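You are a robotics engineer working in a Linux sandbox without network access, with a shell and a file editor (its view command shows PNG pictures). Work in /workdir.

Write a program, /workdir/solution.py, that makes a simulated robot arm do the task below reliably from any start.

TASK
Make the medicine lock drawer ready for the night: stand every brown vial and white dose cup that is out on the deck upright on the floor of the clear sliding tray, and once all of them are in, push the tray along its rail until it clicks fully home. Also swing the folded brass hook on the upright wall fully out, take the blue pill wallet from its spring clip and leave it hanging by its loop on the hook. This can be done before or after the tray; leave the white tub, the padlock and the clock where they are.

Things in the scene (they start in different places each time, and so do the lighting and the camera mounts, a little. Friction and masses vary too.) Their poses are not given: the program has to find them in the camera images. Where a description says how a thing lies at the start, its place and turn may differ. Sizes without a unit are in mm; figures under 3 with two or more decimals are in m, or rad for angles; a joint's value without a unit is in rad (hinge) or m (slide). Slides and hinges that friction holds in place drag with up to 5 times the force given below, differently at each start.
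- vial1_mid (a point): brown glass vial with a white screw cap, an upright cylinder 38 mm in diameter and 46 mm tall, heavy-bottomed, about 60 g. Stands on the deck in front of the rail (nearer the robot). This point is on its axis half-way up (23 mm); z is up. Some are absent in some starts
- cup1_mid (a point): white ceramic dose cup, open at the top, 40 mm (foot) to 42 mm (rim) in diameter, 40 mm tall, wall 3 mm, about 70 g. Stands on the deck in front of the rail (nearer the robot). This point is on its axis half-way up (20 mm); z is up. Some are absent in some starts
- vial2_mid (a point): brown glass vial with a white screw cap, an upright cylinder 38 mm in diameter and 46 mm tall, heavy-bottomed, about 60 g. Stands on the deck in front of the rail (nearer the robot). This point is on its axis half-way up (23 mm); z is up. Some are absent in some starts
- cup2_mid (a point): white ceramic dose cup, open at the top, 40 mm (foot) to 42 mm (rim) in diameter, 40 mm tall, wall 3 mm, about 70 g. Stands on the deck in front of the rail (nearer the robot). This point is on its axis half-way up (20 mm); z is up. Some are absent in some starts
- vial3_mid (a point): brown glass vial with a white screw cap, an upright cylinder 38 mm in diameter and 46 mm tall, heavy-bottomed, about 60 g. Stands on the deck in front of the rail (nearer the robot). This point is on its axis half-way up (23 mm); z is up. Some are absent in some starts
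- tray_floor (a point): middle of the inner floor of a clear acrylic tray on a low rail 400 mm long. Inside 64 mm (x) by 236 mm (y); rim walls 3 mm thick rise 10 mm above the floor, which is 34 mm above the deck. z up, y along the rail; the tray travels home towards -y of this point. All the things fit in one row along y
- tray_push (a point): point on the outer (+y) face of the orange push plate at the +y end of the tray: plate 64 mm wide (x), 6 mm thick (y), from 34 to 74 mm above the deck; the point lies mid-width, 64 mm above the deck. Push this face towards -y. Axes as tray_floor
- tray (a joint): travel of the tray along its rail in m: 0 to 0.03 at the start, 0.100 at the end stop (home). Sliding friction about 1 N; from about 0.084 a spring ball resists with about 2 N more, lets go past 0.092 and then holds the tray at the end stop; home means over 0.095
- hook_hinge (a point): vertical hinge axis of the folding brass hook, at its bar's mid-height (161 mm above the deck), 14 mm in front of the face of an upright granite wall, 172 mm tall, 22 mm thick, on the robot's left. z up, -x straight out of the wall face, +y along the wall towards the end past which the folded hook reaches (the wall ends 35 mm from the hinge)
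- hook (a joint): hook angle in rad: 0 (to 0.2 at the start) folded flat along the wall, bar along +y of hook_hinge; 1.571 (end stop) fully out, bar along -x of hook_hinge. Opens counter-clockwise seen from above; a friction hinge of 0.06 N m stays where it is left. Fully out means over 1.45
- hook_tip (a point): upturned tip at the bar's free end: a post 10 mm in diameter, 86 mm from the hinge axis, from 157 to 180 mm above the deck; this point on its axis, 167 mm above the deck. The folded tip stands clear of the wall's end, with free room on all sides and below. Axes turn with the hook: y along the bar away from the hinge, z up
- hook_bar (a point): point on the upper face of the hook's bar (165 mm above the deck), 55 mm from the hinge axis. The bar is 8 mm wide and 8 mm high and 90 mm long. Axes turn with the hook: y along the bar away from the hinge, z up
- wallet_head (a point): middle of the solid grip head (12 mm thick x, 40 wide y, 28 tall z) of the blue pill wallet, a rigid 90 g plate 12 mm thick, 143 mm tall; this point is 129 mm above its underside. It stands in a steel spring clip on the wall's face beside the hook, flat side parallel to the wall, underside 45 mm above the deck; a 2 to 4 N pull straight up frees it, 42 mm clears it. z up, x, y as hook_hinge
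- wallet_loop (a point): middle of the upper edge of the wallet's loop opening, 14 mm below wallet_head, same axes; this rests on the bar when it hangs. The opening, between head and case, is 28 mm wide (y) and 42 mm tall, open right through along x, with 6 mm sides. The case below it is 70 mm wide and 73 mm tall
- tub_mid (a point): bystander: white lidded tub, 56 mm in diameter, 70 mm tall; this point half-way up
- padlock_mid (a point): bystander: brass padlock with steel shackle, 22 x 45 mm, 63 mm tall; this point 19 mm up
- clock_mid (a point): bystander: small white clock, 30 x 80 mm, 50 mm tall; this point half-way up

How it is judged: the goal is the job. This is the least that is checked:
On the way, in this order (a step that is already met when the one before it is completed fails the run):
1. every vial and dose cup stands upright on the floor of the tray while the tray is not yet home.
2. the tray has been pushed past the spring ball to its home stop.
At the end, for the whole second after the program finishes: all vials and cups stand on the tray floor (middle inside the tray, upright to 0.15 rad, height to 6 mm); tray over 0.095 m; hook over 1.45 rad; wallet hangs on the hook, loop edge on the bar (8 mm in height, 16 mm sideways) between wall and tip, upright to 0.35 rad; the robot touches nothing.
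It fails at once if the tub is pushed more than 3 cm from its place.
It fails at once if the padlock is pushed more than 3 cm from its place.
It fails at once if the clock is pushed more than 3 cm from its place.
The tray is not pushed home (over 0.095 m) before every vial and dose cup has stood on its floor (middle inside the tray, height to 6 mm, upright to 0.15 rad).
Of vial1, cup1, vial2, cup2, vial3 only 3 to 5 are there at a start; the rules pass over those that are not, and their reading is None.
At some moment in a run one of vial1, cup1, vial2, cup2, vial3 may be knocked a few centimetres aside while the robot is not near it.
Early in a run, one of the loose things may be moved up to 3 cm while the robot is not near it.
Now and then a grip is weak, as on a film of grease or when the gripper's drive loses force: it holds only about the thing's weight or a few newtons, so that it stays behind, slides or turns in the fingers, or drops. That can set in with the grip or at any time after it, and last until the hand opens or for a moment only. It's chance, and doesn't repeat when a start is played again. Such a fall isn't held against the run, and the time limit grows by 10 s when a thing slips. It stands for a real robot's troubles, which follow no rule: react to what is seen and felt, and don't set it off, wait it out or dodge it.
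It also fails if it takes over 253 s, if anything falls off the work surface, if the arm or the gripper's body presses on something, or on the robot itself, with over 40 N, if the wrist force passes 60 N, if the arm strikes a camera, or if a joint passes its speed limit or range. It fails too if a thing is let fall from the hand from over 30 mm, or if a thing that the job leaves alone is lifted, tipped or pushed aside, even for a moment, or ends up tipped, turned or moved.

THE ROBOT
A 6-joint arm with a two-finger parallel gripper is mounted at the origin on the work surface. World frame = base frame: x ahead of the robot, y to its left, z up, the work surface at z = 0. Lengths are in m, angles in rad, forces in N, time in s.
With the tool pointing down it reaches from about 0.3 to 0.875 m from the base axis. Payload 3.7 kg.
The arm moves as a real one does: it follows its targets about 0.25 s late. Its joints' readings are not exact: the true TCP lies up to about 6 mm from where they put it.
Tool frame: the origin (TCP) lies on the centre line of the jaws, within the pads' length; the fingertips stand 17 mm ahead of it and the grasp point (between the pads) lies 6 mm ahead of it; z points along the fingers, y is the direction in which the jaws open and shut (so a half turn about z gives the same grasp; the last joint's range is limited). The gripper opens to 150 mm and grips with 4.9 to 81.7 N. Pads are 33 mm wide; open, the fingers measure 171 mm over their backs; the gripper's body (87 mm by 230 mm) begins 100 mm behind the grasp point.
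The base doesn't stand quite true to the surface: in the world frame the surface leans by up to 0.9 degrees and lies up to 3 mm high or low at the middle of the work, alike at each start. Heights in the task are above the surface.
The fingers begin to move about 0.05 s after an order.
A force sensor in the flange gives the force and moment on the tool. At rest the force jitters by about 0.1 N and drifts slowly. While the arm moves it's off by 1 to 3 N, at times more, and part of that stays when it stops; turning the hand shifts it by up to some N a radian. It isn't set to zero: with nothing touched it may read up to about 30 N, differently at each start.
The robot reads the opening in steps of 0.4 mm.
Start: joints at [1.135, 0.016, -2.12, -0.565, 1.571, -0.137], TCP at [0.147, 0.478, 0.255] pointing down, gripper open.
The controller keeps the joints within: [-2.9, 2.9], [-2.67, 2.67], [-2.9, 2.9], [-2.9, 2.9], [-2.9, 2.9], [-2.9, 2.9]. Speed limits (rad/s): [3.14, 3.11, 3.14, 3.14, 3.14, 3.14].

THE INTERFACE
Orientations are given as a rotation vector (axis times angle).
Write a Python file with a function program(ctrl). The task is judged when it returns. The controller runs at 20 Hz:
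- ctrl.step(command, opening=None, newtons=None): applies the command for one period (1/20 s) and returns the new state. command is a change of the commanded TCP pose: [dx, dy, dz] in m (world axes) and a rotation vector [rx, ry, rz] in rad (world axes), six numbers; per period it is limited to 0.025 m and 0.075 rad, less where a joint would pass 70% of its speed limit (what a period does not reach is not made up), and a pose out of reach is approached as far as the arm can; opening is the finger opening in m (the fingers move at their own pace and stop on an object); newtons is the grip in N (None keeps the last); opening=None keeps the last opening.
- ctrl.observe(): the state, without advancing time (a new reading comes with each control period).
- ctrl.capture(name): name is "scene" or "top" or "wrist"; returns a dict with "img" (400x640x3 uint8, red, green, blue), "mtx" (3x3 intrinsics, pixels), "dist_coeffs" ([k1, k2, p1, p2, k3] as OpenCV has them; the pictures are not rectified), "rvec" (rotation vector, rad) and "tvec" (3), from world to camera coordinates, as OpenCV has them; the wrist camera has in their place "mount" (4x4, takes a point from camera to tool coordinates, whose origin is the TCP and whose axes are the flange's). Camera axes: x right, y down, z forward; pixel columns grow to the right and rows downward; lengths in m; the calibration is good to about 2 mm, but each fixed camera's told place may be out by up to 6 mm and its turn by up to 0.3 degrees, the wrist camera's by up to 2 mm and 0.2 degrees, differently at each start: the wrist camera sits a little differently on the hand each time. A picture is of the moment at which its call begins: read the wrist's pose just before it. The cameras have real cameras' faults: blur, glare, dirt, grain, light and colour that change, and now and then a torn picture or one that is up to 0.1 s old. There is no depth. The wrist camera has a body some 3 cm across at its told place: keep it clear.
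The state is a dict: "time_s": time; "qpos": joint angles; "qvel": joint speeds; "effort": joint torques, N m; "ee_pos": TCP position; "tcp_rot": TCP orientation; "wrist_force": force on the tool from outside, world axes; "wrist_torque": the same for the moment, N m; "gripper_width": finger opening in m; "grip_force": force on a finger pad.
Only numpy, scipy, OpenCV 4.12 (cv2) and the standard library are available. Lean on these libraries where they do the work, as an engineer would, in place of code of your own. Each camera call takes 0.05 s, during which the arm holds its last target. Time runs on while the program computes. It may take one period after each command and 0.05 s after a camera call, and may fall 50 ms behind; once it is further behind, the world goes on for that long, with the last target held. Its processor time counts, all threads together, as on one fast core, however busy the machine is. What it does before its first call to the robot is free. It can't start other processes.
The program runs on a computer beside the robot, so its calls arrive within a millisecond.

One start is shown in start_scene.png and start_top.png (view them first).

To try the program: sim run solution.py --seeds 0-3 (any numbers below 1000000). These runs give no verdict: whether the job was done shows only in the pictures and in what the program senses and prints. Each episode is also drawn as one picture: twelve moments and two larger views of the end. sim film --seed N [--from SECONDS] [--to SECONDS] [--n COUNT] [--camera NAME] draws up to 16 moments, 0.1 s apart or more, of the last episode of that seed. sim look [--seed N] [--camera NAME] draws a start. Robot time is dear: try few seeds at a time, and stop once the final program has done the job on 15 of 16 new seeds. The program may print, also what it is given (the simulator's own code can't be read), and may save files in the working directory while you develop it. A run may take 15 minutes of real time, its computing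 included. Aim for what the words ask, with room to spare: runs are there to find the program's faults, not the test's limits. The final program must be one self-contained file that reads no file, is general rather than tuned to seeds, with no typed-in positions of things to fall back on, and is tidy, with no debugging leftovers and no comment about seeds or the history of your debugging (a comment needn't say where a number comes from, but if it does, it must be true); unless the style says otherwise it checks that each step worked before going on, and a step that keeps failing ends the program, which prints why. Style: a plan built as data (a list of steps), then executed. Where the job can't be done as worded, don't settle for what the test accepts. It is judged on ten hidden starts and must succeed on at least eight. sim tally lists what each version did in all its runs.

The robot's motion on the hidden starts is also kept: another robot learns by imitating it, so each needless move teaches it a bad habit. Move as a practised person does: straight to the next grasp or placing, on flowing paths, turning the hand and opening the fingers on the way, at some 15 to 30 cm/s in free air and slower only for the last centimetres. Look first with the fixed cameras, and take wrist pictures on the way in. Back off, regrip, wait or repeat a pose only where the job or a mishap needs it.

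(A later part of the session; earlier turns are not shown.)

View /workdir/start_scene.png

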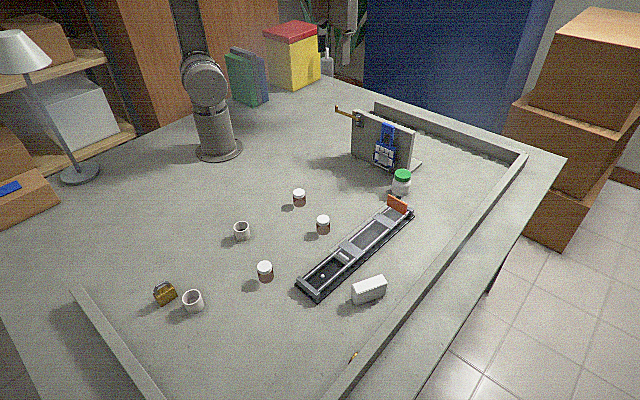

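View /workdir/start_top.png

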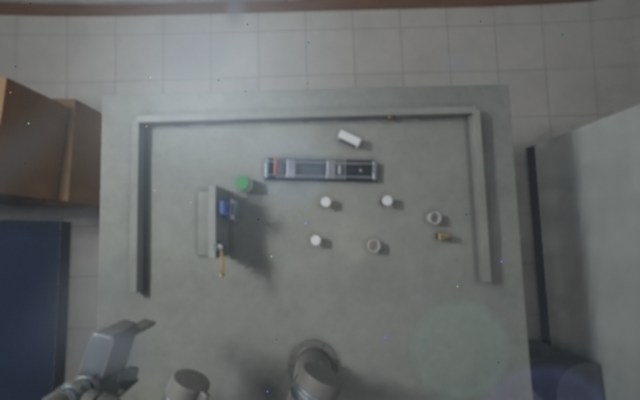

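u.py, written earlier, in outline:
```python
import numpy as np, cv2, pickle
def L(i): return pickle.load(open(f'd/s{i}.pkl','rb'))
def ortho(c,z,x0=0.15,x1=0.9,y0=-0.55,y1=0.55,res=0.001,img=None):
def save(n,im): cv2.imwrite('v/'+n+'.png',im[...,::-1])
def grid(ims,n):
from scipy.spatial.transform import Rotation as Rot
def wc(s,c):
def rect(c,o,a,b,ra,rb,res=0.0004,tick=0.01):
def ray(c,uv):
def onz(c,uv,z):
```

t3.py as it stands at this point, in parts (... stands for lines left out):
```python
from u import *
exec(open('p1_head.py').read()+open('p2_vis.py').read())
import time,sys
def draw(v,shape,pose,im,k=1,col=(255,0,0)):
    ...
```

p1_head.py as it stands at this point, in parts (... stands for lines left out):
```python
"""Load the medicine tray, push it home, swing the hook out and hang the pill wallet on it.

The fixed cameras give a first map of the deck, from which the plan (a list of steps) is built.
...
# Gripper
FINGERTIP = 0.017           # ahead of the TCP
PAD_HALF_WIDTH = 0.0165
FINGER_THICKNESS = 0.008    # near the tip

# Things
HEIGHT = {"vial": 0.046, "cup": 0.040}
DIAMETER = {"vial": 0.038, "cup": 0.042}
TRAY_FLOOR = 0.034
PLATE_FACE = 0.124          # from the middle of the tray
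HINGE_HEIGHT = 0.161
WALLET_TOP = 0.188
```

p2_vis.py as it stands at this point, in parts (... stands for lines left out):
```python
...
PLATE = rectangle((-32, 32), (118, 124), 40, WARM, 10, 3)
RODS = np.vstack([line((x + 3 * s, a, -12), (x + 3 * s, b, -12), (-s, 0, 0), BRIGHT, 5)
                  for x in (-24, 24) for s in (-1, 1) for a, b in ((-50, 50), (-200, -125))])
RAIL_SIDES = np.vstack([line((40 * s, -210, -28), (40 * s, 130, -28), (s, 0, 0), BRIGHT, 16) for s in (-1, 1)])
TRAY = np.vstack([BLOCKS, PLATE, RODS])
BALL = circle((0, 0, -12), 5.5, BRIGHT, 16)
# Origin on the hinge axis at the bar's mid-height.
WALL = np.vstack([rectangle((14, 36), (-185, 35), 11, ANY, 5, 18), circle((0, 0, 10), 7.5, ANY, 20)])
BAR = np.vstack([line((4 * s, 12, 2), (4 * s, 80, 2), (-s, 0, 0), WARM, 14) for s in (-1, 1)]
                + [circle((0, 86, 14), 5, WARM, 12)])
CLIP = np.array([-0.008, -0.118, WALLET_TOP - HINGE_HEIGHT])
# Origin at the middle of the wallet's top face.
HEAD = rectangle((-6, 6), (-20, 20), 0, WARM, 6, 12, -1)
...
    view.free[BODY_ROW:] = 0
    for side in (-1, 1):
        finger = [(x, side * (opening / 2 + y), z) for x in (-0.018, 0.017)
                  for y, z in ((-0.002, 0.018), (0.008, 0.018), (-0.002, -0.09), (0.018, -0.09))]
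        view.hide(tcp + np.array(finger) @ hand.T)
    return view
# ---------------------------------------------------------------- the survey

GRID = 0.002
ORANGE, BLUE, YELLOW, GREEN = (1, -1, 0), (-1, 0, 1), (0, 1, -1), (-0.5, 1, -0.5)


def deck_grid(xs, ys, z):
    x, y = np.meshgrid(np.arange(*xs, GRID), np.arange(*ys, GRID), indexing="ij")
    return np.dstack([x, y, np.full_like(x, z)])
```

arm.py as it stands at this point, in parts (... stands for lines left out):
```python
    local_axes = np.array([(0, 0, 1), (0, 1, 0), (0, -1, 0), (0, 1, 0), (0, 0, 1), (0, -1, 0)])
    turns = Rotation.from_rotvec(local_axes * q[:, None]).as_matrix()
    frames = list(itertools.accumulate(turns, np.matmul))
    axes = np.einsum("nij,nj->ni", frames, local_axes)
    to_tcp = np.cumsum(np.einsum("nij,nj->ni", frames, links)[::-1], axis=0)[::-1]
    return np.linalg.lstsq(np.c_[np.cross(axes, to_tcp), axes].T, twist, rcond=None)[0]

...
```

```bash
cd /workdir; python3 - <<'E'
s=open('p1_head.py').read()
s=s.replace('FINGER_THICKNESS = 0.008    # near the tip','FINGER_THICKNESS = 0.0105')
open('p1_head.py','w').write(s)
s=open('p2_vis.py').read()
s=s.replace('''BALL = circle((0, 0, -12), 5.5, BRIGHT, 16)
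''','''# Origin at the middle of the rail: its end blocks and the spring ball.
RAIL_ENDS = np.vstack([rectangle((-33, 33), (y - 6, y + 6), -2, BRIGHT, 10, 2) for y in (-190, 190)]
                      + [circle((0, -136, -12), 5.5, BRIGHT, 16)])
''').replace('CLIP = np.array([-0.008, -0.118,','CLIP = np.array([-0.009, -0.120,')
s=s.replace('(0.008, 0.018), (-0.002, -0.09), (0.018, -0.09)','(0.011, 0.018), (-0.002, -0.09), (0.019, -0.09)')
s=s[:s.index('def deck_grid')]+'''def area(pose, xs, ys):
    """A grid of points on the deck, laid out in the frame of pose."""
    x, y = np.meshgrid(np.arange(*xs, GRID), np.arange(*ys, GRID), indexing="ij")
    return at_height(pose, 0) + np.dstack([x, y, np.zeros_like(x)]) @ turned(pose[3]).T


def find_colour(views, weights, grid, size):
    """The grid point around which all the views show most of a colour, and how much."""
    maps = [cv2.GaussianBlur(view.colour(grid, weights), (0, 0), size / GRID) for view in views]
    strength = np.prod(np.maximum(maps, 0), axis=0) ** (1 / len(views))
    best = np.unravel_index(np.argmax(strength), strength.shape)
    return grid[best], float(strength[best])


def ring_map(view, kind, grid):
    """How well the top of a vial or cup fits, standing at each point of the grid."""
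    grey = cv2.GaussianBlur(view.colour(grid + HEIGHT[kind] * UP, GREY), (0, 0), 1.0)
    gx, gy = cv2.Sobel(grey, -1, 1, 0), cv2.Sobel(grey, -1, 0, 1)
    power = gx * gx + gy * gy
    scale = (power + 6 * np.median(power[::3, ::3]) + 1e-4) ** -0.5
    y, x = np.mgrid[-13:14, -13:14] * GRID
    radius = np.hypot(x, y) + 1e-9
    rings = {"vial": [(0.019, 1)], "cup": [(0.022, 0.5), (0.0155, -0.5)]}[kind]
    bands = [(np.exp(-0.5 * ((radius - r) / 0.0012) ** 2), weight) for r, weight in rings]
    kernel = sum(band / band.sum() * weight for band, weight in bands) / -radius
    slopes = cv2.copyMakeBorder(cv2.merge([gx * scale, gy * scale]), 13, 13, 13, 13, cv2.BORDER_CONSTANT)
    return cv2.matchTemplate(slopes, np.dstack([kernel * x, kernel * y]).astype(np.float32), cv2.TM_CCORR)


def find_standing(grid, scene, top=None):
    """(kind, foot, score) of whatever looks like a vial or cup standing on the grid, best first."""
    scores = np.array([ring_map(scene, kind, grid) for kind in HEIGHT])
    if top:
        backing = np.max([ring_map(top, kind, grid) for kind in HEIGHT], axis=0)
        scores = 0.75 * scores + 0.25 * cv2.dilate(backing, np.ones((9, 9), np.uint8))
    best = scores.max(axis=0)
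    peaks = np.argwhere((best == cv2.dilate(best, np.ones((25, 25), np.uint8))) & (best > 0.5))
    found = [(list(HEIGHT)[scores[:, i, j].argmax()], grid[i, j], float(best[i, j])) for i, j in peaks]
    return sorted(found, key=lambda f: -f[2])


def blend(fits):
    """The mean of (value, score) fits, the better ones counting far more, and the best score."""
    values, scores = zip(*fits)
    return np.average(values, axis=0, weights=np.maximum(scores, 0.01) ** 4), max(scores)


def find_tray(scene, top):
    """The tray's pose, how far it has yet to travel, and the score of the fit."""
    plate, _ = find_colour((scene, top), ORANGE, area(BASE, (0.45, 0.9), (-0.3, 0.35)) + 0.058 * UP, 0.012)
    poses, travels = [], []
    for view, parts in ((scene, [TRAY, RAIL_SIDES[1]]), (top, [BLOCKS, PLATE, *RAIL_SIDES])):
        pose, score = view.fit(moved(np.vstack(parts), (0, -PLATE_FACE, 0)), (*plate[:2], TRAY_FLOOR, 0),
                               (0.018, 0.018, 0, 0.21), (0.003, 0.003, 1, 0.015))
        pose = np.r_[outer(pose, y=-PLATE_FACE), pose[3]]
        poses.append((pose, score))
        left = np.arange(0.064, 0.104, 0.0005)
        scores = view.score(RAIL_ENDS, np.array([np.r_[outer(pose, y=TRAY_TRAVEL / 2 - d), pose[3]] for d in left]))
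        travels.append((left[scores.argmax()], scores.max()))
    pose, score = blend(poses)
    return pose, float(blend(travels)[0]), score


def find_wall(scene, top):
    """The pose of the hook's hinge on the wall, and the score of the fit."""
    wallet, _ = find_colour((scene, top), BLUE, area(BASE, (0.25, 0.8), (0.05, 0.55)) + 0.17 * UP, 0.012)
    fits = []
    for view, wallet_model in ((scene, WALLET_SIDES), (top, HEAD)):
        model = np.vstack([moved(WALL, -CLIP), wallet_model, moved(BAR[::2], -CLIP, turned(0.1))])
        pose, score = view.fit(model, (*wallet[:2], WALLET_TOP, np.pi / 2 + 0.1), (0.024, 0.024, 0, 0.54),
                               (0.004, 0.004, 1, 0.03))
        fits.append((np.r_[outer(pose, *-CLIP), pose[3]], score))
    return blend(fits)


'''
s=s.replace('RAIL_SIDES = np.vstack([line((40 * s, -210, -28), (40 * s, 130, -28), (s, 0, 0), BRIGHT, 16) for s in (-1, 1)])','RAIL_SIDES = [line((40 * s, -210, -28), (40 * s, 130, -28), (s, 0, 0), BRIGHT, 16) for s in (-1, 1)]')
s=s.replace('ORANGE, BLUE, YELLOW, GREEN = (1, -1, 0), (-1, 0, 1), (0, 1, -1), (-0.5, 1, -0.5)','BASE = np.zeros(4)\nGREY, ORANGE, BLUE, YELLOW, GREEN = (1 / 3, 1 / 3, 1 / 3), (1, -1, 0), (-1, 0, 1), (0, 1, -1), (-0.5, 1, -0.5)')
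open('p2_vis.py','w').write(s)
s=open('p1_head.py').read()
s=s.replace('PLATE_FACE =','TRAY_TRAVEL = 0.100\nPLATE_FACE =')
open('p1_head.py','w').write(s)
E
cat > p3_arm.py <<'E'
# ---------------------------------------------------------------- the arm

PERIOD = 0.05
RAMP = 0.35                 # s to get up to speed
FREE_SPEED = 0.27
TURN_SPEED = 1.0
CREEP_SPEED = 0.012
LINKS = np.array([(0, 0.068, 0.275), (0, 0, 0.416), (0, 0, 0.327), (0, 0, 0.213), (0, -0.260, 0), (0, 0, 0)])
JOINT_AXES = np.array([(0, 0, 1), (0, 1, 0), (0, -1, 0), (0, 1, 0), (0, 0, 1), (0, -1, 0)])


def hand_turn(yaw, pitch):
    """The hand points down, its camera side faces yaw, and pitch swings the fingers towards that side."""
    return Rotation.from_euler("ZXY", [yaw, np.pi, pitch])


def joint_steps(angles, twist):
    """The joint changes that give a small move of the TCP."""
    frames = list(itertools.accumulate(Rotation.from_rotvec(JOINT_AXES * angles[:, None]).as_matrix(), np.matmul))
    axes = np.einsum("nij,nj->ni", frames, JOINT_AXES)
    to_tcp = np.cumsum(np.einsum("nij,nj->ni", frames, LINKS)[::-1], axis=0)[::-1]
    return np.linalg.lstsq(np.c_[np.cross(axes, to_tcp), axes].T, twist, rcond=None)[0]


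@dataclass
class Stroke:
    """A straight move with eased ends. Strokes that overlap in time add up to a rounded path."""
    start: float
    cruise: float
    ramp: float
    change: np.ndarray

    @property
    def end(self):
        return self.start + self.cruise + self.ramp

    def share_done(self, clock):
        def covered(t):
            u = min(max(t / self.ramp, 0.0), 1.0)
            return self.ramp * (u ** 3 - u ** 4 / 2) + max(t - self.ramp, 0.0)
        return (covered(clock - self.start) - covered(clock - self.start - self.cruise)) / self.cruise


class Arm:
    """Plays queued strokes on the robot. Its commanded pose is (x, y, z, yaw, pitch)."""

    def __init__(self, ctrl):
        self.ctrl = ctrl
        self.recent = deque(maxlen=4)
        self.read(ctrl.observe())
        self.sent = np.r_[self.tcp, np.arctan2(self.hand[1, 0], self.hand[0, 0]), 0.0]
        self.sent_turn = Rotation.from_matrix(self.hand)
        self.origin = self.sent.copy()
        self.strokes = []
        self.clock = self.path_end = 0.0
        self.stepped_at = self.time
        self.opening = self.newtons = None
        self.camera_shift = np.zeros(3)

    def read(self, state):
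        self.time, self.angles, self.width = state["time_s"], state["qpos"], state["gripper_width"]
        self.tcp = DECK_TURN.T @ (state["ee_pos"] - DECK_ORIGIN)
        self.hand = DECK_TURN.T @ Rotation.from_rotvec(state["tcp_rot"]).as_matrix()
        self.force = DECK_TURN.T @ state["wrist_force"]
        self.grip_force = state["grip_force"]
        if not self.recent or self.recent[-1][0] < self.time:
            self.recent.append((self.time, self.tcp, self.force))

    @property
    def speed(self):
        (t0, p0, _), (t1, p1, _) = self.recent[max(len(self.recent) - 2, 0)], self.recent[-1]
        return np.linalg.norm(p1 - p0) / max(t1 - t0, PERIOD)

    @property
    def steady_force(self):
        return np.median([force for _, _, force in self.recent], axis=0)

    @property
    def goal(self):
        return self.origin + sum(stroke.change for stroke in self.strokes)

    def look(self):
        """A view from the wrist camera."""
        self.read(self.ctrl.observe())
        shot = self.ctrl.capture("wrist")
        mount = shot["mount"].copy()
        mount[:3, 3] += self.camera_shift
        return wrist_view(dict(shot, mount=mount), self.tcp, self.hand, self.width)

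    def tick(self):
        """One control period. Time lost to the cameras is made up as far as the speed limits allow."""
        advance = PERIOD + min(self.ctrl.observe()["time_s"] - self.stepped_at, PERIOD)
        while True:
            pose = self.origin + sum(s.change * s.share_done(self.clock + advance) for s in self.strokes)
            turn = hand_turn(*pose[3:])
            twist = np.r_[DECK_TURN @ (pose - self.sent)[:3], DECK_TURN @ (turn * self.sent_turn.inv()).as_rotvec()]
            load = max(np.linalg.norm(twist[:3]) / 0.0245, np.linalg.norm(twist[3:]) / 0.073,
                       np.abs(joint_steps(self.angles, twist)).max() / 0.085)
            if load <= 1 or advance < 0.005:
                break
            advance *= 0.95 / load
        self.clock += advance
        self.sent, self.sent_turn = pose, turn
        self.origin = self.origin + sum(s.change for s in self.strokes if s.end <= self.clock)
        self.strokes = [s for s in self.strokes if s.end > self.clock]
        self.read(self.ctrl.step(twist, opening=self.opening, newtons=self.newtons))
        self.stepped_at = self.time

    def stroke_to(self, start, point, yaw, pitch, speed, ramp):
        goal = self.goal
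        change = np.r_[point, goal[3] if yaw is None else yaw, goal[4] if pitch is None else pitch] - goal
        cruise = max(np.linalg.norm(change[:3]) / speed, np.linalg.norm(change[3:]) / TURN_SPEED, PERIOD)
        self.strokes.append(Stroke(start, cruise, ramp, change))
        return self.strokes[-1]

    def glide(self, point, yaw=None, pitch=None, speed=FREE_SPEED, overlap=RAMP, ramp=RAMP):
        """Queue a stroke that begins `overlap` seconds before the path so far ends."""
        stroke = self.stroke_to(max(self.clock, self.path_end - overlap), point, yaw, pitch, speed, ramp)
        self.path_end = max(self.path_end, stroke.end)

    def steer(self, point, yaw=None):
        """Bend the path under way so that it ends over point."""
        if apart(point, self.goal) > 0.0004 or yaw is not None:
            self.stroke_to(self.clock, at_height(point, self.goal[2]), yaw, None, 0.15, 0.2)

    def run(self, overlap=0.0, watch=None):
        """Play the path until `overlap` seconds of it are left. True if watch() broke it off."""
        while self.path_end - self.clock > overlap + 0.02:
            self.tick()
            if watch and watch():
                return True
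        return False

    def wait(self, until, seconds):
        """Play on until the condition holds, for that long at most."""
        deadline = self.time + seconds
        while not until():
            if self.time > deadline:
                return False
            self.tick()
        return True

    def arrive(self, within, watch=None):
        """Play the path until the hand itself is near its end. True if watch() broke it off."""
        deadline = None
        while self.path_end - self.clock > RAMP or np.linalg.norm(self.tcp - self.goal[:3]) > within:
            self.tick()
            if watch and watch():
                return True
            if not self.strokes:
                deadline = deadline or self.time + 0.6
                if self.time > deadline:
                    break
        return False

    def halt(self):
        """Drop the path and stay where the hand is."""
        self.origin, self.strokes, self.path_end = self.sent.copy(), [], self.clock
        self.stroke_to(self.clock, self.tcp, None, None, 0.4, PERIOD)

    def feel(self, direction, newtons):
        """A watch that halts the hand when it meets more than that force against the direction."""
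        unloaded = self.steady_force

        def touched():
            if (unloaded - self.force) @ direction < newtons:
                return False
            self.halt()
            return True
        return touched

    def creep(self, point, touched):
        """End the path slowly at point, or sooner on touching. True if it touched."""
        self.glide(point, speed=CREEP_SPEED, overlap=0.2, ramp=0.1)
        return self.arrive(0.0012, touched)

    def grip(self, newtons):
        """Close until the fingers stop; returns their opening."""
        self.opening, self.newtons = 0.0, newtons
        widths = [self.width]
        while len(widths) < 4 or (widths[-2] - widths[-1] > 0.0006 and len(widths) < 30):
            self.tick()
            widths.append(self.width)
        return self.width

    def release(self, opening):
        """Open the fingers, and wait until they are clear of what they held."""
        clear = min(self.width + 0.008, opening - 0.002)
        self.opening = opening
        self.wait(lambda: self.width > clear, 1.0)


E
cat > p4_job.py <<'E'
# ---------------------------------------------------------------- the job

OPEN = 0.066                # opening for vials and cups
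GRIP_HEIGHT = 0.032         # of the TCP above a thing's foot; keeps the fingertips above the tray's rim
TRAVEL_HEIGHT = 0.115       # the fingertips clear a loaded tray
CARRY_HEIGHT = 0.124        # so does a thing in the hand
WALL_HEIGHT = 0.228         # the fingertips clear the wall, the hook and the wallet
SLOT_PITCH = 0.046
SLOTS = {1: (0,), 2: (-2, 2), 3: (-2, 0, 2), 4: (-2, -1, 1, 2), 5: (-2, -1, 0, 1, 2)}
SEEN = 0.6                  # least score of a sighting
TRIES = 4


class Mishap(Exception):
    """A step did not work."""


class Track:
    """A pose, taken from the fixed cameras at first and then from the latest wrist sightings."""

    def __init__(self, pose):
        self.pose = np.array(pose, float)
        self.sightings = deque(maxlen=5)

    def add(self, pose, doubt):
        """The weighted median passes over a picture that was stale or torn."""
        self.sightings.append((pose, 1 / doubt))
        poses, weights = map(np.array, zip(*self.sightings))
        weights = weights * 0.85 ** np.arange(len(weights))[::-1]
        self.pose = np.quantile(poses, 0.5, axis=0, weights=weights, method="inverted_cdf")

    def reset(self, pose=None):
        self.sightings.clear()
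        if pose is not None:
            self.pose = np.array(pose, float)

    @property
    def sure(self):
        return sum(apart(pose, self.pose) < 0.003 for pose, _ in self.sightings) >= 2


@dataclass(eq=False)
class Thing:
    kind: str
    track: Track
    scene_place: np.ndarray     # where the scene camera last saw it
    slot: int = None            # its place in the tray, once it is there

    @property
    def place(self):
        return self.track.pose[:3]


class Job:
    def __init__(self, ctrl):
        self.ctrl = ctrl
        self.arm = Arm(ctrl)
        self.camera_shifts = []
        self.looked_at = -1.0

    # ------------------------------------------------ seeing

    def fixed(self, name, count=1):
        return fixed_view([self.ctrl.capture(name) for _ in range(count)])

    def survey(self):
        """Map the deck with the fixed cameras."""
        scene, top = self.fixed("scene", 3), self.fixed("top", 3)
        tray, self.travel_left, tray_score = find_tray(scene, top)
        hinge, wall_score = find_wall(scene, top)
        if min(tray_score, wall_score) < 0.45:
            raise Mishap("the tray or the wall is not to be seen")
        self.tray, self.hinge = Track(tray), Track(hinge)
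        self.wallet = Track(np.r_[outer(hinge, *CLIP), hinge[3]])
        self.deck = area(tray, (-0.42, -0.05), (-0.42, 0.42))
        padlock, _ = find_colour([scene], YELLOW, area(tray, (-0.4, -0.06), (-0.5, 0.0)) + 0.022 * UP, 0.01)
        tub, _ = find_colour([scene, top], GREEN, area(tray, (-0.2, 0.2), (0.1, 0.5)) + 0.068 * UP, 0.015)
        self.bystanders = [(padlock, 0.034), (tub, 0.034)]
        found = [f for f in find_standing(self.deck, scene, top) if self.on_open_deck(f[1])][:5]
        self.things = [Thing(kind, Track((*foot, 0)), foot) for kind, foot, score in found if score > 0.64]
        if not self.things:
            raise Mishap("no vial or cup is to be seen")
        print("DBG survey", tray, self.travel_left, hinge, [(k, f, round(s, 2)) for k, f, s in found])

    def on_open_deck(self, point):
        return (inner(self.hinge.pose, point)[0] < -0.04 and apart(point, BASE) > 0.28
                and all(apart(point, centre) > radius for centre, radius in self.bystanders))

    @property
    def loose(self):
        return [thing for thing in self.things if thing.slot is None]

    def review(self, scene):
        """Follow the loose things that have been moved, and note any that turn up."""
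        found = [f for f in find_standing(self.deck, scene) if self.on_open_deck(f[1])]
        unseen = [t for t in self.loose if not any(apart(t.scene_place, foot) < 0.008 for _, foot, _ in found)]
        for kind, foot, score in found:
            if score < 0.7 or any(apart(t.scene_place, foot) < 0.008 for t in self.loose):
                continue
            near = [t for t in unseen if t.kind == kind and apart(t.scene_place, foot) < 0.15]
            if near:
                thing = min(near, key=lambda t: apart(t.scene_place, foot))
                unseen.remove(thing)
                thing.scene_place = foot
                thing.track.reset((*foot, 0))
                print(f"a {kind} has moved")
            elif len(self.things) < 5:
                self.things.append(Thing(kind, Track((*foot, 0)), foot))
                print(f"another {kind} stands on the deck")
        return unseen

    def glance(self):
        """A wrist view, or None if the last one is very recent."""
        if self.arm.time - self.looked_at < 0.14:
            return None
        view = self.arm.look()
        self.looked_at = self.arm.time
        return view

    def sight(self, view, model, track, span, turn=0.0, least=SEEN):
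        """Look for a model near its track, and add what is found."""
        if view.shows(model, track.pose) < 0.45:
            return False
        span = min(span, 0.016) if track.sure else span
        pose, score = view.fit(model, track.pose, (span, span, 0, turn))
        print("DBG sight %.2f n%d" % (self.arm.time, len(model)), pose * (1e3, 1e3, 1e3, 1), "%.2f v%.2f" % (score, self.arm.speed), self.arm.tcp)
        if score < least:
            return False
        track.add(pose, 1 + self.arm.speed / 0.1 + apart(pose, self.arm.tcp) / 0.1)
        return True

    # ------------------------------------------------ moving about

    def travel(self, point, yaw, pitch=0.0, overlap=RAMP):
        """Queue the way to a point, keeping above the wall while near it."""
        start, margin = self.arm.goal, -0.085
        a, b = (inner(self.hinge.pose, p[:3])[0] for p in (start, point))
        if (a > margin) != (b > margin):
            share = (margin - a) / (b - a)
            via = start + share * (np.r_[point, yaw, pitch] - start)
            if via[2] < WALL_HEIGHT:
                self.arm.glide(at_height(via, WALL_HEIGHT), *via[3:], overlap=overlap)
                overlap = RAMP
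        self.arm.glide(point, yaw, pitch, overlap=overlap)

    def clearance(self, thing, yaw):
        """The least gap between the open hand, down around a thing, and anything else."""
        pose = np.r_[thing.place, yaw]
        reach = OPEN / 2 + FINGER_THICKNESS + 0.002
        fingers = np.array([outer(pose, x, y) for x in (-PAD_HALF_WIDTH, 0, PAD_HALF_WIDTH) for y in (-reach, reach)])
        body = np.array([outer(pose, x, y) for x in (-0.044, 0.044) for y in (-0.115, 0.115)])
        discs = self.bystanders + [(t.place, DIAMETER[t.kind] / 2) for t in self.loose if t is not thing]
        gaps = [np.linalg.norm((fingers - centre)[:, :2], axis=1).min() - radius for centre, radius in discs]
        gaps.append(np.abs(inner(self.tray.pose, fingers)[:, 0]).min() - 0.036)
        gaps.append(-0.03 - inner(self.hinge.pose, body)[:, 0].max())
        return min(gaps)

    def grasp_yaw(self, thing):
        """The turn nearest to that needed at the tray which leaves the fingers room."""
        square = self.tray.pose[3] + np.pi / 2
        yaws = square + np.arange(-11, 7) * 0.15
        return min(yaws, key=lambda yaw: abs(yaw - square) + 300 * max(0.014 - self.clearance(thing, yaw), 0))

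    # ------------------------------------------------ vials and cups

    def stow(self, thing, slot):
        """Stand a thing in a slot of the tray."""
        offset = self.pick(thing)
        self.put(thing, slot, offset)

    def pick(self, thing):
        """Grip a standing thing. Returns how far it sits from the middle of the pads."""
        arm = self.arm
        yaw = self.grasp_yaw(thing)
        thing.track.reset()
        arm.opening = OPEN
        self.travel(at_height(thing.place, TRAVEL_HEIGHT), yaw, overlap=0.25)

        def aim():
            if apart(arm.tcp, thing.place) < 0.13 and arm.tcp[2] > 0.07 and (view := self.glance()):
                self.sight(view, TOPS[thing.kind], thing.track, 0.036)
                for other in self.loose:
                    if other is not thing and apart(other.place, thing.place) < 0.11 and not other.track.sure:
                        self.sight(view, TOPS[other.kind], other.track, 0.03, least=0.7)
                arm.steer(thing.place)

        arm.run(RAMP, aim)
        if not arm.wait(lambda: aim() or thing.track.sure, 1.2):
            raise Mishap(f"the {thing.kind} is not where it was")
        if self.clearance(thing, yaw) < 0.006:
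            arm.glide(at_height(thing.place, TRAVEL_HEIGHT), self.grasp_yaw(thing))
            arm.run(0.1)
        arm.glide(at_height(thing.place, GRIP_HEIGHT), speed=0.15)
        arm.run(0.55, aim)
        bumped = arm.feel(-UP, 9)
        if arm.arrive(0.005, lambda: aim() or bumped()):
            raise Mishap(f"the fingers met something on the way down to the {thing.kind}")
        if abs(arm.grip(14) - DIAMETER[thing.kind]) > 0.006:
            raise Mishap(f"the fingers missed the {thing.kind}")
        print("DBG grip", arm.time, arm.width, arm.tcp, thing.place)
        return self.centre_camera(thing)

    def centre_camera(self, thing):
        """The fingers centre what they hold, which shows how far the wrist camera sits to one side."""
        arm = self.arm
        pose, score = arm.look().fit(TOPS[thing.kind], thing.track.pose, (0.008, 0.008, 0, 0))
        along, across, _ = (pose[:3] - arm.tcp) @ arm.hand if score > SEEN else (thing.place - arm.tcp) @ arm.hand
        if score > SEEN:
            self.camera_shifts.append(arm.camera_shift[1] - across)
            arm.camera_shift[1] = np.clip(np.median(self.camera_shifts), -0.003, 0.003)
        print("DBG inhand", along, across, score, arm.camera_shift)
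        return along

    def put(self, thing, slot, offset):
        arm = self.arm
        yaw = self.tray.pose[3] + np.pi / 2

        def over_slot():
            return at_height(outer(self.tray.pose, y=slot * SLOT_PITCH - offset), CARRY_HEIGHT)

        def aim():
            if arm.width < 0.03:
                raise Mishap(f"the {thing.kind} slipped from the fingers")
            if apart(arm.tcp, arm.goal) < 0.12 and arm.tcp[2] > 0.1 and (view := self.glance()):
                held = arm.tcp + arm.hand @ (offset, 0, GRIP_HEIGHT)
                print("DBG held", (view.fit(TOPS[thing.kind], (*held, 0), (0.008, 0.008, 0, 0))[0][:3] - held) @ arm.hand * 1e3, arm.grip_force)
                corners = box_corners((-0.021, 0.021), (-0.021, 0.021), (0, HEIGHT[thing.kind]))
                for foot in [held] + [t.place for t in self.things if t.slot is not None]:
                    view.hide(foot + corners)
                self.sight(view, TRAY, self.tray, 0.016)
                arm.steer(over_slot())

        arm.glide(at_height(arm.goal, CARRY_HEIGHT), speed=0.2)
        arm.glide(over_slot(), yaw, overlap=0.3)
        arm.run(0.12, aim)
        if not arm.wait(lambda: aim() or self.tray.sure, 1.2):
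            raise Mishap("the wrist camera does not find the tray")
        seated = TRAY_FLOOR + GRIP_HEIGHT
        touched = arm.feel(-UP, 5)
        arm.glide(at_height(arm.goal, seated + 0.002), speed=0.11)
        if not arm.run(0.2, lambda: aim() or touched()):
            hit = arm.creep(at_height(arm.goal, seated - 0.0015), touched)
        print("DBG put", arm.time, inner(self.tray.pose, arm.tcp), arm.force - arm.steady_force)
        arm.release(OPEN)
        thing.slot = slot
        thing.track.reset((*at_height(arm.tcp + arm.hand @ (offset, 0, 0), TRAY_FLOOR), 0))
        arm.glide(at_height(arm.goal, TRAVEL_HEIGHT), speed=0.2)
        arm.tick()
        self.review(self.fixed("scene"))

    # ------------------------------------------------ the tray

    def close_tray(self):
        """Push the plate with the edges of the closed fingers until the tray meets its end stop."""
        arm = self.arm
        touching = PLATE_FACE + PAD_HALF_WIDTH

        def at(y, z=0.073):
            return at_height(outer(self.tray.pose, y=y), z)

        arm.glide(at(touching + 0.011, TRAVEL_HEIGHT), self.tray.pose[3] + np.pi / 2, 0.0, speed=0.2, overlap=0.2)
        arm.wait(lambda: arm.tcp[2] > 0.1, 2.0)
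        arm.opening, arm.newtons = 0.0, 20
        arm.run(0.2)
        arm.glide(at(touching + 0.011), speed=0.12)
        if arm.run(0.1, arm.feel(-UP, 9)):
            raise Mishap("the fingers met something behind the push plate")
        scene = self.fixed("scene")
        print("DBG tray", [(k, inner(self.tray.pose, f), s) for k, f, s in find_standing(area(self.tray.pose, (-0.06, 0.06), (-0.15, 0.15)) + TRAY_FLOOR * UP, scene)])
        homeward = -turned(self.tray.pose[3])[:, 1]
        stopped = arm.feel(homeward, 12)
        home = touching - self.travel_left
        arm.glide(at(touching - 0.004), speed=0.04)
        arm.glide(at(home + 0.006), speed=0.08)
        hit = arm.run(0.2, stopped) or arm.creep(at(home - 0.008), stopped)
        short = inner(self.tray.pose, arm.tcp)[1] - home
        print("DBG push", hit, short, arm.time)
        arm.glide(arm.goal[:3] - 0.008 * homeward, speed=0.1, ramp=0.15)
        arm.glide(at_height(arm.goal, TRAVEL_HEIGHT), overlap=0.15)
        if not hit or short > 0.008:
            raise Mishap("the tray did not reach its end stop")

    # ------------------------------------------------ the hook and the wallet

    def hook_angle(self, view):
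        pose, score = view.fit(BAR, self.hinge.pose + (0, 0, 0, 0.8), (0, 0, 0, 0.96), (1, 1, 1, 0.04))
        print("DBG hook", pose[3] - self.hinge.pose[3], score, view.shows(BAR, pose))
        return pose[3] - self.hinge.pose[3] if score > 0.5 else None

    def swing_hook(self):
        """Sweep the bar round with a corner of the closed fingers until it meets its stop."""
        arm = self.arm
        angles = []

        def at(angle, z=0.168):
            corner = turned(angle) @ (0.004, 0.058, 0)
            return at_height(outer(self.hinge.pose, *corner + (FINGER_THICKNESS, PAD_HALF_WIDTH, 0)), z)

        def aim():
            if apart(arm.tcp, arm.goal) < 0.13 and arm.tcp[2] > 0.2 and (view := self.glance()):
                if self.sight(view, WALL, self.hinge, 0.016, 0.06) and (angle := self.hook_angle(view)) is not None:
                    angles.append(angle)
                arm.steer(at(-0.14))

        arm.opening = 0.0
        self.travel(at(-0.14, WALL_HEIGHT), self.hinge.pose[3] - np.pi / 2)
        arm.run(0.25, aim)
        if not arm.wait(lambda: aim() or self.hinge.sure, 1.5):
            raise Mishap("the wrist camera does not find the hinge")
        arm.glide(at(-0.14), speed=0.13)
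        bumped = arm.feel(-UP, 9)
        if arm.run(0.25, lambda: aim() or bumped()):
            raise Mishap("the fingers met something behind the hook")
        stopped = arm.feel(-turned(self.hinge.pose[3])[:, 1], 10)
        for angle in np.linspace(0.05, np.pi / 2 - 0.07, 8):
            arm.glide(at(angle), speed=0.08)
        hit = arm.run(0.2, stopped) or arm.creep(at(np.pi / 2 + 0.1), stopped)
        print("DBG swing", hit, inner(self.hinge.pose, arm.tcp) - inner(self.hinge.pose, at(np.pi / 2)), arm.time)
        arm.glide(outer(np.r_[arm.goal[:3], self.hinge.pose[3]], y=0.006), speed=0.1, ramp=0.15)
        arm.glide(at_height(arm.goal, WALL_HEIGHT), overlap=0.15)
        arm.opening = 0.04
        arm.run(0.1)
        self.hook_angle(arm.look())

    def hang_wallet(self):
        """Draw the wallet from its clip, thread its loop over the tip and let it down on the bar."""
        arm = self.arm
        bite = 0.016            # of the head between the pads
        over_head = FINGERTIP - bite

        def aim():
            if arm.tcp[2] > 0.21 and (view := self.glance()):
                self.sight(view, HEAD, self.wallet, 0.012)
                self.sight(view, WALL, self.hinge, 0.008, 0.02)
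                self.hook_angle(view)
                arm.steer(self.wallet.pose)

        self.wallet.reset(np.r_[outer(self.hinge.pose, *CLIP), self.hinge.pose[3]])
        arm.glide(at_height(self.wallet.pose, WALL_HEIGHT), self.hinge.pose[3] - np.pi / 2, speed=0.2)
        arm.run(0.25, aim)
        if not arm.wait(lambda: aim() or self.wallet.sure, 1.5):
            raise Mishap("the wrist camera does not find the wallet")
        arm.opening = 0.023
        arm.glide(at_height(self.wallet.pose, WALLET_TOP + over_head), speed=0.06, overlap=0.15)
        bumped = arm.feel(-UP, 7)
        if arm.arrive(0.002, lambda: aim() or bumped()):
            raise Mishap("the fingers met something on the way down to the wallet")
        if abs(arm.grip(30) - 0.012) > 0.003:
            raise Mishap("the fingers missed the wallet")
        print("DBG wallet", arm.time, arm.width, inner(self.hinge.pose, arm.tcp), arm.force - arm.steady_force)
        side = inner(self.hinge.pose, self.wallet.pose[:3])[1] - inner(self.hinge.pose, arm.tcp)[1]
        on_bar = 0.165 + 0.028 + over_head

        def at(x, y, z):
            return at_height(outer(self.hinge.pose, x, y - side), z)

        arm.glide(arm.goal[:3] + 0.056 * UP, speed=0.11)
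        arm.glide(at(-0.116, -0.045, on_bar + 0.035), speed=0.2, overlap=0.15)
        arm.glide(at(-0.116, 0, on_bar + 0.0245), speed=0.15)
        arm.run(0.15)
        arm.look()
        self.fixed("scene")
        arm.glide(at(-0.052, 0, on_bar + 0.0245), speed=0.09, overlap=0.15)
        arm.run(0.3)
        touched = arm.feel(-UP, 4)
        arm.glide(at(-0.052, 0, on_bar + 0.003), speed=0.06, overlap=0.25)
        hit = arm.run(0.2, touched) or arm.creep(at(-0.052, 0, on_bar - 0.004), touched)
        print("DBG hang", hit, arm.tcp[2] - on_bar, arm.time)
        arm.release(0.028)
        arm.glide(at_height(arm.goal, 0.26), speed=0.18)
        arm.arrive(0.004)
        view = arm.look()
        print("DBG hung", view.fit(HEAD, np.r_[at(-0.052, side, 0.193), self.hinge.pose[3]], (0.016, 0.016, 0, 0.2)))
        self.hook_angle(view)

    # ------------------------------------------------ the plan

    def stowing_steps(self):
        """Steps for the loose things, in the order that makes the way shortest."""
        slots = SLOTS[len(self.loose)]
        places = [outer(self.tray.pose, y=slot * SLOT_PITCH) for slot in slots]

        def length(order):
            way = [self.arm.goal] + [p for thing, place in zip(order, places) for p in (thing.place, place)]
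            return sum(map(apart, way, way[1:]))

        order = min(itertools.permutations(self.loose), key=length)
        return [Step(f"stand a {thing.kind} in the tray", self.stow, (thing, slot)) for thing, slot in zip(order, slots)]


@dataclass
class Step:
    name: str
    action: callable
    arguments: tuple = ()
    failures: list = field(default_factory=list)


def program(ctrl):
    job = Job(ctrl)
    job.survey()
    plan = job.stowing_steps() + [Step("push the tray home", job.close_tray),
                                  Step("swing the hook out", job.swing_hook),
                                  Step("hang the wallet", job.hang_wallet)]
    for step in plan:
        try:
            step.action(*step.arguments)
            print(f"{job.arm.time:5.1f} s  done: {step.name}")
        except Mishap as mishap:
            print("MISHAP", job.arm.time, mishap)
            job.arm.halt()
            for _ in range(30):
                job.arm.tick()
            job.arm.look(); job.fixed("scene")
            return
E
cat > dev_tail.py <<'E'

_program=program
def program(ctrl):
    import pickle, builtins, traceback
    np.set_printoptions(precision=4,suppress=True,linewidth=200)
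    rec={'steps':[],'pics':[],'out':[]}
    class W:
        def observe(s): return ctrl.observe()
        def step(s,c,opening=None,newtons=None):
            st=ctrl.step(c,opening=opening,newtons=newtons); rec['steps'].append((st,np.array(c),opening)); return st
        def capture(s,n):
            st=ctrl.observe(); c=ctrl.capture(n); rec['pics'].append((n,st,c)); return c
    def pr(*a):
        rec['out'].append(a)
        if not str(a[0]).startswith('DBG'): builtins.print(*a)
    globals()['print']=pr
    key=int(abs(ctrl.observe()['wrist_force'][0]*1e4))
    builtins.print('key',key)
    try: _program(W())
    finally:
        rec['out']=[' '.join(map(str,a)) for a in rec['out']]
        for n,st,c in rec['pics']: c['img']=cv2.imencode('.jpg',c['img'],[cv2.IMWRITE_JPEG_QUALITY,98,cv2.IMWRITE_JPEG_SAMPLING_FACTOR,cv2.IMWRITE_JPEG_SAMPLING_FACTOR_444])[1]
        pickle.dump(rec,open('d/r%d.pkl'%key,'wb'))
E
cat > go.sh <<'E'
#!/bin/bash
cd /workdir; cat p1_head.py p2_vis.py p3_arm.py p4_job.py dev_tail.py > dev.py
sim run dev.py --seeds $1 > last.txt 2>&1
python3 - <<'P'
import re,os
t=open('last.txt').read()
for s,k in re.findall(r'seed (\d+): (?:(?!\nseed ).)*?key (\d+)',t,re.S):
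    if os.path.exists(f'd/r{k}.pkl'): os.replace(f'd/r{k}.pkl',f'd/run{s}.pkl')
print('\n'.join(l for l in t.split('\n') if not re.search(r'key \d|printed:|done: stand',l)))
P
E
chmod +x go.sh; cat >> u.py <<'E'
def RUN(s):
    r=pickle.load(open(f'd/run{s}.pkl','rb'))
    for n,st,c in r['pics']: c['img']=cv2.imdecode(c['img'],1)
    return r
def sheet(r,t0,t1,name='wrist',n=12,cols=4,k=0.75):
    P=[(st,c) for nn,st,c in r['pics'] if nn==name and t0<=st['time_s']<=t1]
    P=[P[i] for i in np.unique(np.linspace(0,len(P)-1,n).astype(int))]; ims=[]
    for st,c in P:
        im=cv2.resize(c['img'],None,fx=k,fy=k,interpolation=cv2.INTER_AREA); cv2.putText(im,'%.2f'%st['time_s'],(5,20),0,0.6,(255,0,0),2); ims.append(im)
    save('a',grid(ims,cols))
E
./go.sh 0; python3 -c "
from u import *
print('\n'.join(RUN(0)['out']))"
```

```text
seed 0: ran (50.98 s, 1.12 s of it while the program computed)
  peaks (forces smoothed over 0.04 s; joint_speed as a share of its limit): {'wrist_N': 21.17, 'joint_speed': 0.47}
     36.8 s  done: push the tray home
     42.3 s  done: swing the hook out
     49.5 s  done: hang the wallet
seed 0 drawn, picture: /workdir/pics/film_23_0.png
1 run

DBG survey [ 0.6951 -0.0457  0.034   0.0729] 0.09931750180363556 [0.4569 0.307  0.161  1.5148] [('vial', array([ 0.4534, -0.306 ,  0.    ]), 0.96), ('vial', array([0.4482, 0.0947, 0.    ]), 0.95), ('vial', array([ 0.4693, -0.1665,  0.    ]), 0.95), ('cup', array([ 0.5437, -0.2252,  0.    ]), 0.88), ('cup', array([0.5236, 0.1604, 0.    ]), 0.84)]
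DBG sight 2.98 n52 [536.0884 146.3567   0.       0.    ] 0.88 v0.27 [0.3738 0.1919 0.1969]
DBG sight 3.12 n52 [532.8884 150.6767   0.       0.    ] 0.92 v0.24 [0.3936 0.166  0.1757]
DBG sight 3.27 n40 [457.391   85.4892   0.       0.    ] 0.94 v0.24 [0.4127 0.1422 0.1561]
DBG sight 3.27 n52 [532.5684 150.1967   0.       0.    ] 0.92 v0.24 [0.4127 0.1422 0.1561]
DBG sight 3.42 n40 [466.591   79.4892   0.       0.    ] 0.98 v0.22 [0.4304 0.1191 0.1365]
DBG sight 3.58 n40 [461.391   81.4892   0.       0.    ] 0.91 v0.15 [0.4431 0.1012 0.1223]
DBG sight 3.73 n40 [458.191   85.0092   0.       0.    ] 0.94 v0.10 [0.4551 0.0895 0.1179]
DBG sight 3.88 n40 [458.511   84.5292   0.       0.    ] 0.90 v0.03 [0.4617 0.0838 0.117 ]
DBG sight 4.03 n40 [458.511   84.5292   0.       0.    ] 0.89 v0.02 [0.4619 0.0833 0.1156]
DBG sight 4.17 n40 [458.511   84.5292   0.       0.    ] 0.90 v0.09 [0.4604 0.0843 0.1066]
DBG sight 4.33 n40 [458.511   84.2092   0.       0.    ] 0.89 v0.14 [0.4599 0.0848 0.089 ]
DBG grip 5.075 0.037733 [0.4593 0.0852 0.0339] [0.4585 0.0845 0.    ]
DBG inhand 0.0009213147705154004 0.0003875060315424849 0.9797917008399963 [ 0.     -0.0001  0.    ]
DBG held [ 0.4413 -1.6523 -0.0016] 13.999392539262772
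DBG sight 6.83 n122 [693.3923 -54.5018  34.       0.0729] 0.89 v0.27 [ 0.6233 -0.0646  0.1256]
DBG held [ 0.4635 -1.9717 -0.0034] 13.999687135219574
DBG held [ 0.9198 -1.6175 -0.002 ] 13.999855667352676
DBG sight 7.12 n122 [693.0723 -52.0218  34.       0.0729] 0.80 v0.23 [ 0.6768 -0.1165  0.1257]
DBG held [ 1.1401 -0.2389  0.0005] 13.999773412942886
DBG held [ 0.5306 -0.6836 -0.0002] 13.999843150377274
DBG held [ 0.6251 -1.9595  0.0006] 13.999772518873215
DBG held [ 1.2403 -1.5932  0.001 ] 13.999697864055634
DBG put 8.325 [ 0.0007 -0.0927  0.0335] [-1.1742 -0.2802  5.6741]
  8.5 s  done: stand a vial in the tray
DBG sight 10.18 n40 [ 457.7093 -311.1965    0.        0.    ] 0.99 v0.23 [ 0.4917 -0.281   0.1157]
DBG sight 10.32 n40 [ 457.7093 -312.7165    0.        0.    ] 0.98 v0.16 [ 0.4682 -0.2961  0.1158]
DBG sight 10.47 n40 [ 457.3893 -313.1965    0.        0.    ] 0.90 v0.05 [ 0.4595 -0.3044  0.1159]
DBG sight 10.62 n40 [ 457.7093 -313.5165    0.        0.    ] 0.85 v0.03 [ 0.4585 -0.3089  0.1151]
DBG sight 10.78 n40 [ 457.7093 -313.1965    0.        0.    ] 0.83 v0.08 [ 0.4593 -0.312   0.1067]
DBG sight 10.93 n40 [ 457.7093 -313.5165    0.        0.    ] 0.80 v0.14 [ 0.4586 -0.3126  0.0885]
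DBG grip 11.675 0.037733 [ 0.4581 -0.3131  0.0339] [ 0.4577 -0.3132  0.    ]
DBG inhand 0.0016035750557995365 -0.0003347666680249531 0.9861232042312622 [ 0.     -0.0001  0.    ]
DBG held [ 0.8269 -0.341   0.0013] 13.999930322170258
DBG held [ 0.785  -1.9477 -0.0016] 13.999851197004318
DBG held [ 0.1466 -1.9946 -0.0027] 13.99989902973175
DBG held [ 1.265  -1.9116 -0.0006] 13.999911546707153
DBG held [ 0.8858 -1.1382  0.0005] 13.99993434548378
DBG held [ 0.9008 -0.2556  0.0013] 14.000080972909927
DBG put 14.775 [ 0.0005 -0.0473  0.0336] [-0.8377  0.1541  5.504 ]
 15.0 s  done: stand a vial in the tray
DBG sight 15.93 n40 [ 477.9088 -173.3492    0.        0.    ] 0.94 v0.25 [ 0.6439 -0.1428  0.1152]
DBG sight 16.07 n40 [ 477.7488 -173.5092    0.        0.    ] 0.95 v0.24 [ 0.6148 -0.1668  0.1155]
DBG sight 16.38 n52 [ 537.7444 -240.7207    0.        0.    ] 0.85 v0.19 [ 0.5624 -0.2097  0.1156]
DBG sight 16.52 n52 [ 545.2644 -235.9207    0.        0.    ] 0.92 v0.07 [ 0.5498 -0.2203  0.1159]
DBG sight 16.68 n52 [ 549.5844 -231.9207    0.        0.    ] 0.93 v0.05 [ 0.5448 -0.2263  0.1157]
DBG sight 16.82 n52 [ 549.5844 -231.9207    0.        0.    ] 0.93 v0.04 [ 0.5427 -0.2332  0.1161]
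DBG sight 16.98 n52 [ 549.5844 -231.9207    0.        0.    ] 0.93 v0.01 [ 0.5446 -0.2354  0.1165]
DBG sight 17.12 n52 [ 549.5844 -231.9207    0.        0.    ] 0.93 v0.03 [ 0.5462 -0.2346  0.1143]
DBG sight 17.27 n52 [ 550.0644 -230.7207    0.        0.    ] 0.91 v0.08 [ 0.5495 -0.2332  0.1063]
DBG sight 17.43 n52 [ 549.5844 -231.9207    0.        0.    ] 0.93 v0.14 [ 0.5501 -0.2321  0.0882]
DBG grip 18.175 0.041234 [ 0.5505 -0.2315  0.034 ] [ 0.5496 -0.2319  0.    ]
DBG inhand -0.0007993487024835483 -0.0002280294879409895 0.7309417724609375 [ 0.     -0.0001  0.    ]
DBG held [ 0.4298 -1.4927 -0.0011] 13.998705915691971
DBG held [ 0.4315 -1.4922 -0.0013] 13.998596512647055
DBG held [ 0.4315 -1.4922 -0.0011] 13.998719721821544
DBG held [ 0.6041 -1.6395 -0.0013] 13.998585056506272
DBG sight 19.98 n122 [701.3923 -44.8218  34.       0.0729] 0.81 v0.14 [ 0.684  -0.0629  0.1252]
DBG held [ 0.1122 -1.5159 -0.0011] 13.998278502913308
DBG sight 20.12 n122 [694.9123 -52.3418  34.       0.0729] 0.94 v0.05 [ 0.6904 -0.0543  0.1226]
DBG held [ 0.3828 -0.8546  0.0001] 13.998260672487959
DBG sight 20.27 n122 [694.1123 -53.5418  34.       0.0729] 0.93 v0.07 [ 0.6925 -0.0524  0.1139]
DBG put 20.925 [0.0006 0.0011 0.0337] [-1.712   0.5993  6.1437]
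 21.1 s  done: stand a cup in the tray
DBG sight 22.73 n40 [ 477.2688 -173.5092    0.        0.    ] 0.98 v0.18 [ 0.497  -0.1625  0.1159]
DBG sight 22.88 n40 [ 476.7888 -174.3092    0.        0.    ] 0.91 v0.07 [ 0.4839 -0.1699  0.1161]
DBG sight 23.02 n40 [ 476.3088 -174.6292    0.        0.    ] 0.85 v0.02 [ 0.48   -0.172   0.1158]
DBG sight 23.18 n40 [ 476.7888 -174.1492    0.        0.    ] 0.85 v0.01 [ 0.4788 -0.173   0.1152]
DBG sight 23.32 n40 [ 476.7888 -173.9892    0.        0.    ] 0.84 v0.09 [ 0.4782 -0.1739  0.1066]
DBG sight 23.48 n40 [ 476.7888 -174.1492    0.        0.    ] 0.81 v0.14 [ 0.4775 -0.174   0.0885]
DBG grip 24.225 0.037733 [ 0.4775 -0.1741  0.0338] [ 0.4768 -0.1741  0.    ]
DBG inhand 0.0015392205177352214 0.00042833742629679565 0.9803388714790344 [ 0.     -0.0001  0.    ]
DBG held [ 0.4629 -1.9718 -0.0022] 13.999694287776947
DBG held [1.3126 2.903  0.0087] 13.999807387590408
DBG sight 25.88 n122 [693.3123 -53.1418  34.       0.0729] 0.89 v0.24 [ 0.6306 -0.0567  0.1257]
DBG held [ 0.4642 -1.9715 -0.0028] 13.999575823545456
DBG sight 26.02 n122 [693.1523 -53.1418  34.       0.0729] 0.87 v0.23 [ 0.6585 -0.0348  0.1257]
DBG held [ 0.8856 -1.1383 -0.0007] 13.99964153766632
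DBG sight 26.18 n122 [694.4323 -52.8218  34.       0.0729] 0.80 v0.14 [ 0.679  -0.0184  0.1255]
DBG held [ 0.6244 -1.9597 -0.0024] 13.999835550785065
DBG held [ 0.6116 -1.8005  0.0011] 13.999820351600647
DBG put 27.125 [0.0005 0.0448 0.0336] [-0.6537 -0.0205  5.2989]
 27.3 s  done: stand a vial in the tray
DBG sight 28.38 n52 [524.4084 156.9967   0.       0.    ] 0.88 v0.26 [0.6245 0.0601 0.1155]
DBG sight 28.52 n52 [532.4084 149.7967   0.       0.    ] 0.77 v0.24 [0.5972 0.0873 0.1156]
DBG sight 28.68 n52 [532.0884 150.1167   0.       0.    ] 0.77 v0.25 [0.5711 0.1131 0.1157]
DBG sight 28.82 n52 [532.5684 150.1167   0.       0.    ] 0.86 v0.20 [0.5466 0.1366 0.1156]
DBG sight 28.98 n52 [529.9284 153.3167   0.       0.    ] 0.92 v0.06 [0.5369 0.1467 0.1148]
DBG sight 29.12 n52 [532.8084 149.6367   0.       0.    ] 0.87 v0.09 [0.535  0.1492 0.107 ]
DBG sight 29.27 n52 [532.8884 149.6367   0.       0.    ] 0.90 v0.14 [0.533  0.1507 0.0887]
DBG grip 30.025 0.040845 [0.5336 0.1503 0.034 ] [0.5328 0.1496 0.    ]
DBG inhand -0.000994961811673045 -0.0007927711224788694 0.684025228023529 [ 0.     -0.0001  0.    ]
DBG held [ 0.088  -1.1968 -0.003 ] 14.003445972630288
DBG held [ 0.1097 -1.516  -0.0037] 14.003227775729101
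DBG held [ 0.1097 -1.516  -0.0033] 14.003328560938826
DBG held [ 0.5303 -0.6838 -0.0008] 14.003521840368194
DBG held [ 0.4287 -1.493  -0.0022] 14.002494985470548
DBG held [ 0.6792 -0.5117  0.0012] 14.00304768546448
DBG put 32.625 [0.0006 0.0934 0.0337] [-1.6598 -0.0398  6.1459]
 32.8 s  done: stand a cup in the tray
DBG tray [('cup', array([-0.006,  0.102,  0.   ]), 0.6261574625968933), ('vial', array([-0.004, -0.038,  0.   ]), 0.6212228536605835), ('vial', array([-0.006, -0.084,  0.   ]), 0.6048115491867065), ('vial', array([-0.004,  0.054,  0.   ]), 0.504637598991394)]
DBG push True 0.0009584067660393936 36.825
 36.8 s  done: push the tray home
DBG sight 38.77 n66 [462.5908 299.4771 161.       1.498 ] 0.71 v0.27 [0.4705 0.2433 0.2293]
DBG hook 0.18399999999999994 0.670059084892273 0.699999988079071
DBG sight 38.92 n66 [462.5908 299.7971 161.       1.498 ] 0.78 v0.24 [0.4445 0.2715 0.2304]
DBG hook 0.08320000000000016 0.5966286063194275 0.44999998807907104
DBG sight 39.08 n66 [463.3908 299.7971 161.       1.4948] 0.80 v0.19 [0.4239 0.2938 0.2307]
DBG hook 0.09600000000000009 0.39176368713378906 0.22499999403953552
DBG sight 39.23 n66 [463.3908 298.9971 161.       1.506 ] 0.78 v0.14 [0.4078 0.3113 0.2305]
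DBG hook 0.1279999999999999 0.8481776714324951 0.4749999940395355
DBG sight 39.38 n66 [463.0708 299.1571 161.       1.51  ] 0.88 v0.08 [0.3976 0.3222 0.2286]
DBG hook 0.08960000000000012 0.9131174683570862 0.8500000238418579
DBG sight 39.52 n66 [461.5508 300.0371 161.       1.4684] 0.86 v0.10 [0.3943 0.3265 0.2184]
DBG hook 0.09600000000000009 0.8952218890190125 1.0
DBG swing True [ 0.0003 -0.0011  0.0004] 41.725
DBG hook 1.5696 0.9387985467910767 1.0
 42.3 s  done: swing the hook out
DBG sight 42.38 n66 [463.0708 299.7971 161.       1.4932] 0.82 v0.17 [0.4367 0.255  0.2111]
DBG hook 1.5695999999999997 0.9305381774902344 1.0
DBG sight 42.52 n66 [462.7508 299.4771 161.       1.498 ] 0.87 v0.05 [0.437  0.2552 0.2244]
DBG hook 1.5760000000000003 0.9153987169265747 1.0
DBG sight 42.67 n36 [582.8982 283.372  188.       1.498 ] 0.83 v0.07 [0.443 0.257 0.228]
DBG sight 42.67 n66 [465.5508 300.3571 161.       1.4972] 0.89 v0.07 [0.443 0.257 0.228]
DBG hook 1.6239999999999999 0.731322705745697 1.0
DBG sight 42.83 n36 [582.0982 282.492  188.       1.498 ] 0.95 v0.15 [0.4623 0.2608 0.229 ]
DBG sight 42.83 n66 [471.2308 298.2771 161.       1.5076] 0.79 v0.15 [0.4623 0.2608 0.229 ]
DBG hook 1.5760000000000003 0.904288649559021 0.625
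DBG sight 42.98 n36 [581.3782 282.252  188.       1.498 ] 0.93 v0.19 [0.4889 0.2662 0.2292]
DBG hook 1.5824000000000005 0.6360544562339783 0.4000000059604645
DBG sight 43.12 n36 [595.2182 285.612  188.       1.498 ] 0.89 v0.20 [0.518  0.2721 0.2291]
DBG sight 43.12 n66 [473.3108 302.1971 161.       1.502 ] 0.70 v0.20 [0.518  0.2721 0.2291]
DBG hook 1.0704 0.02489308826625347 0.125
DBG sight 43.27 n36 [588.7382 282.892  188.       1.498 ] 0.93 v0.19 [0.5466 0.2775 0.2289]
DBG hook -0.20479999999999987 0.0 0.0
DBG sight 43.42 n36 [580.4182 281.692  188.       1.498 ] 0.94 v0.13 [0.5687 0.2814 0.2285]
DBG hook -0.20479999999999987 0.0 0.0
DBG sight 43.58 n36 [581.2982 281.372  188.       1.498 ] 0.94 v0.06 [0.5806 0.2832 0.2271]
DBG hook -0.20479999999999987 0.0 0.0
DBG sight 43.73 n36 [580.9782 281.692  188.       1.498 ] 0.94 v0.03 [0.5839 0.2832 0.2225]
DBG hook -0.20479999999999987 0.0 0.0
DBG sight 43.88 n36 [580.9782 281.212  188.       1.498 ] 0.94 v0.06 [0.5828 0.2828 0.2152]
DBG hook -0.20479999999999987 0.0 0.0
DBG wallet 44.625 0.012059 [-0.0097 -0.1169  0.0293] [-1.4653 -0.8241  1.8401]
DBG hang True 0.001401385053159565 48.475
DBG hung (array([0.4642, 0.2491, 0.193 , 1.5092]), 0.9387273788452148)
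DBG hook 1.5296 0.6793748736381531 0.574999988079071
 49.5 s  done: hang the wallet
```

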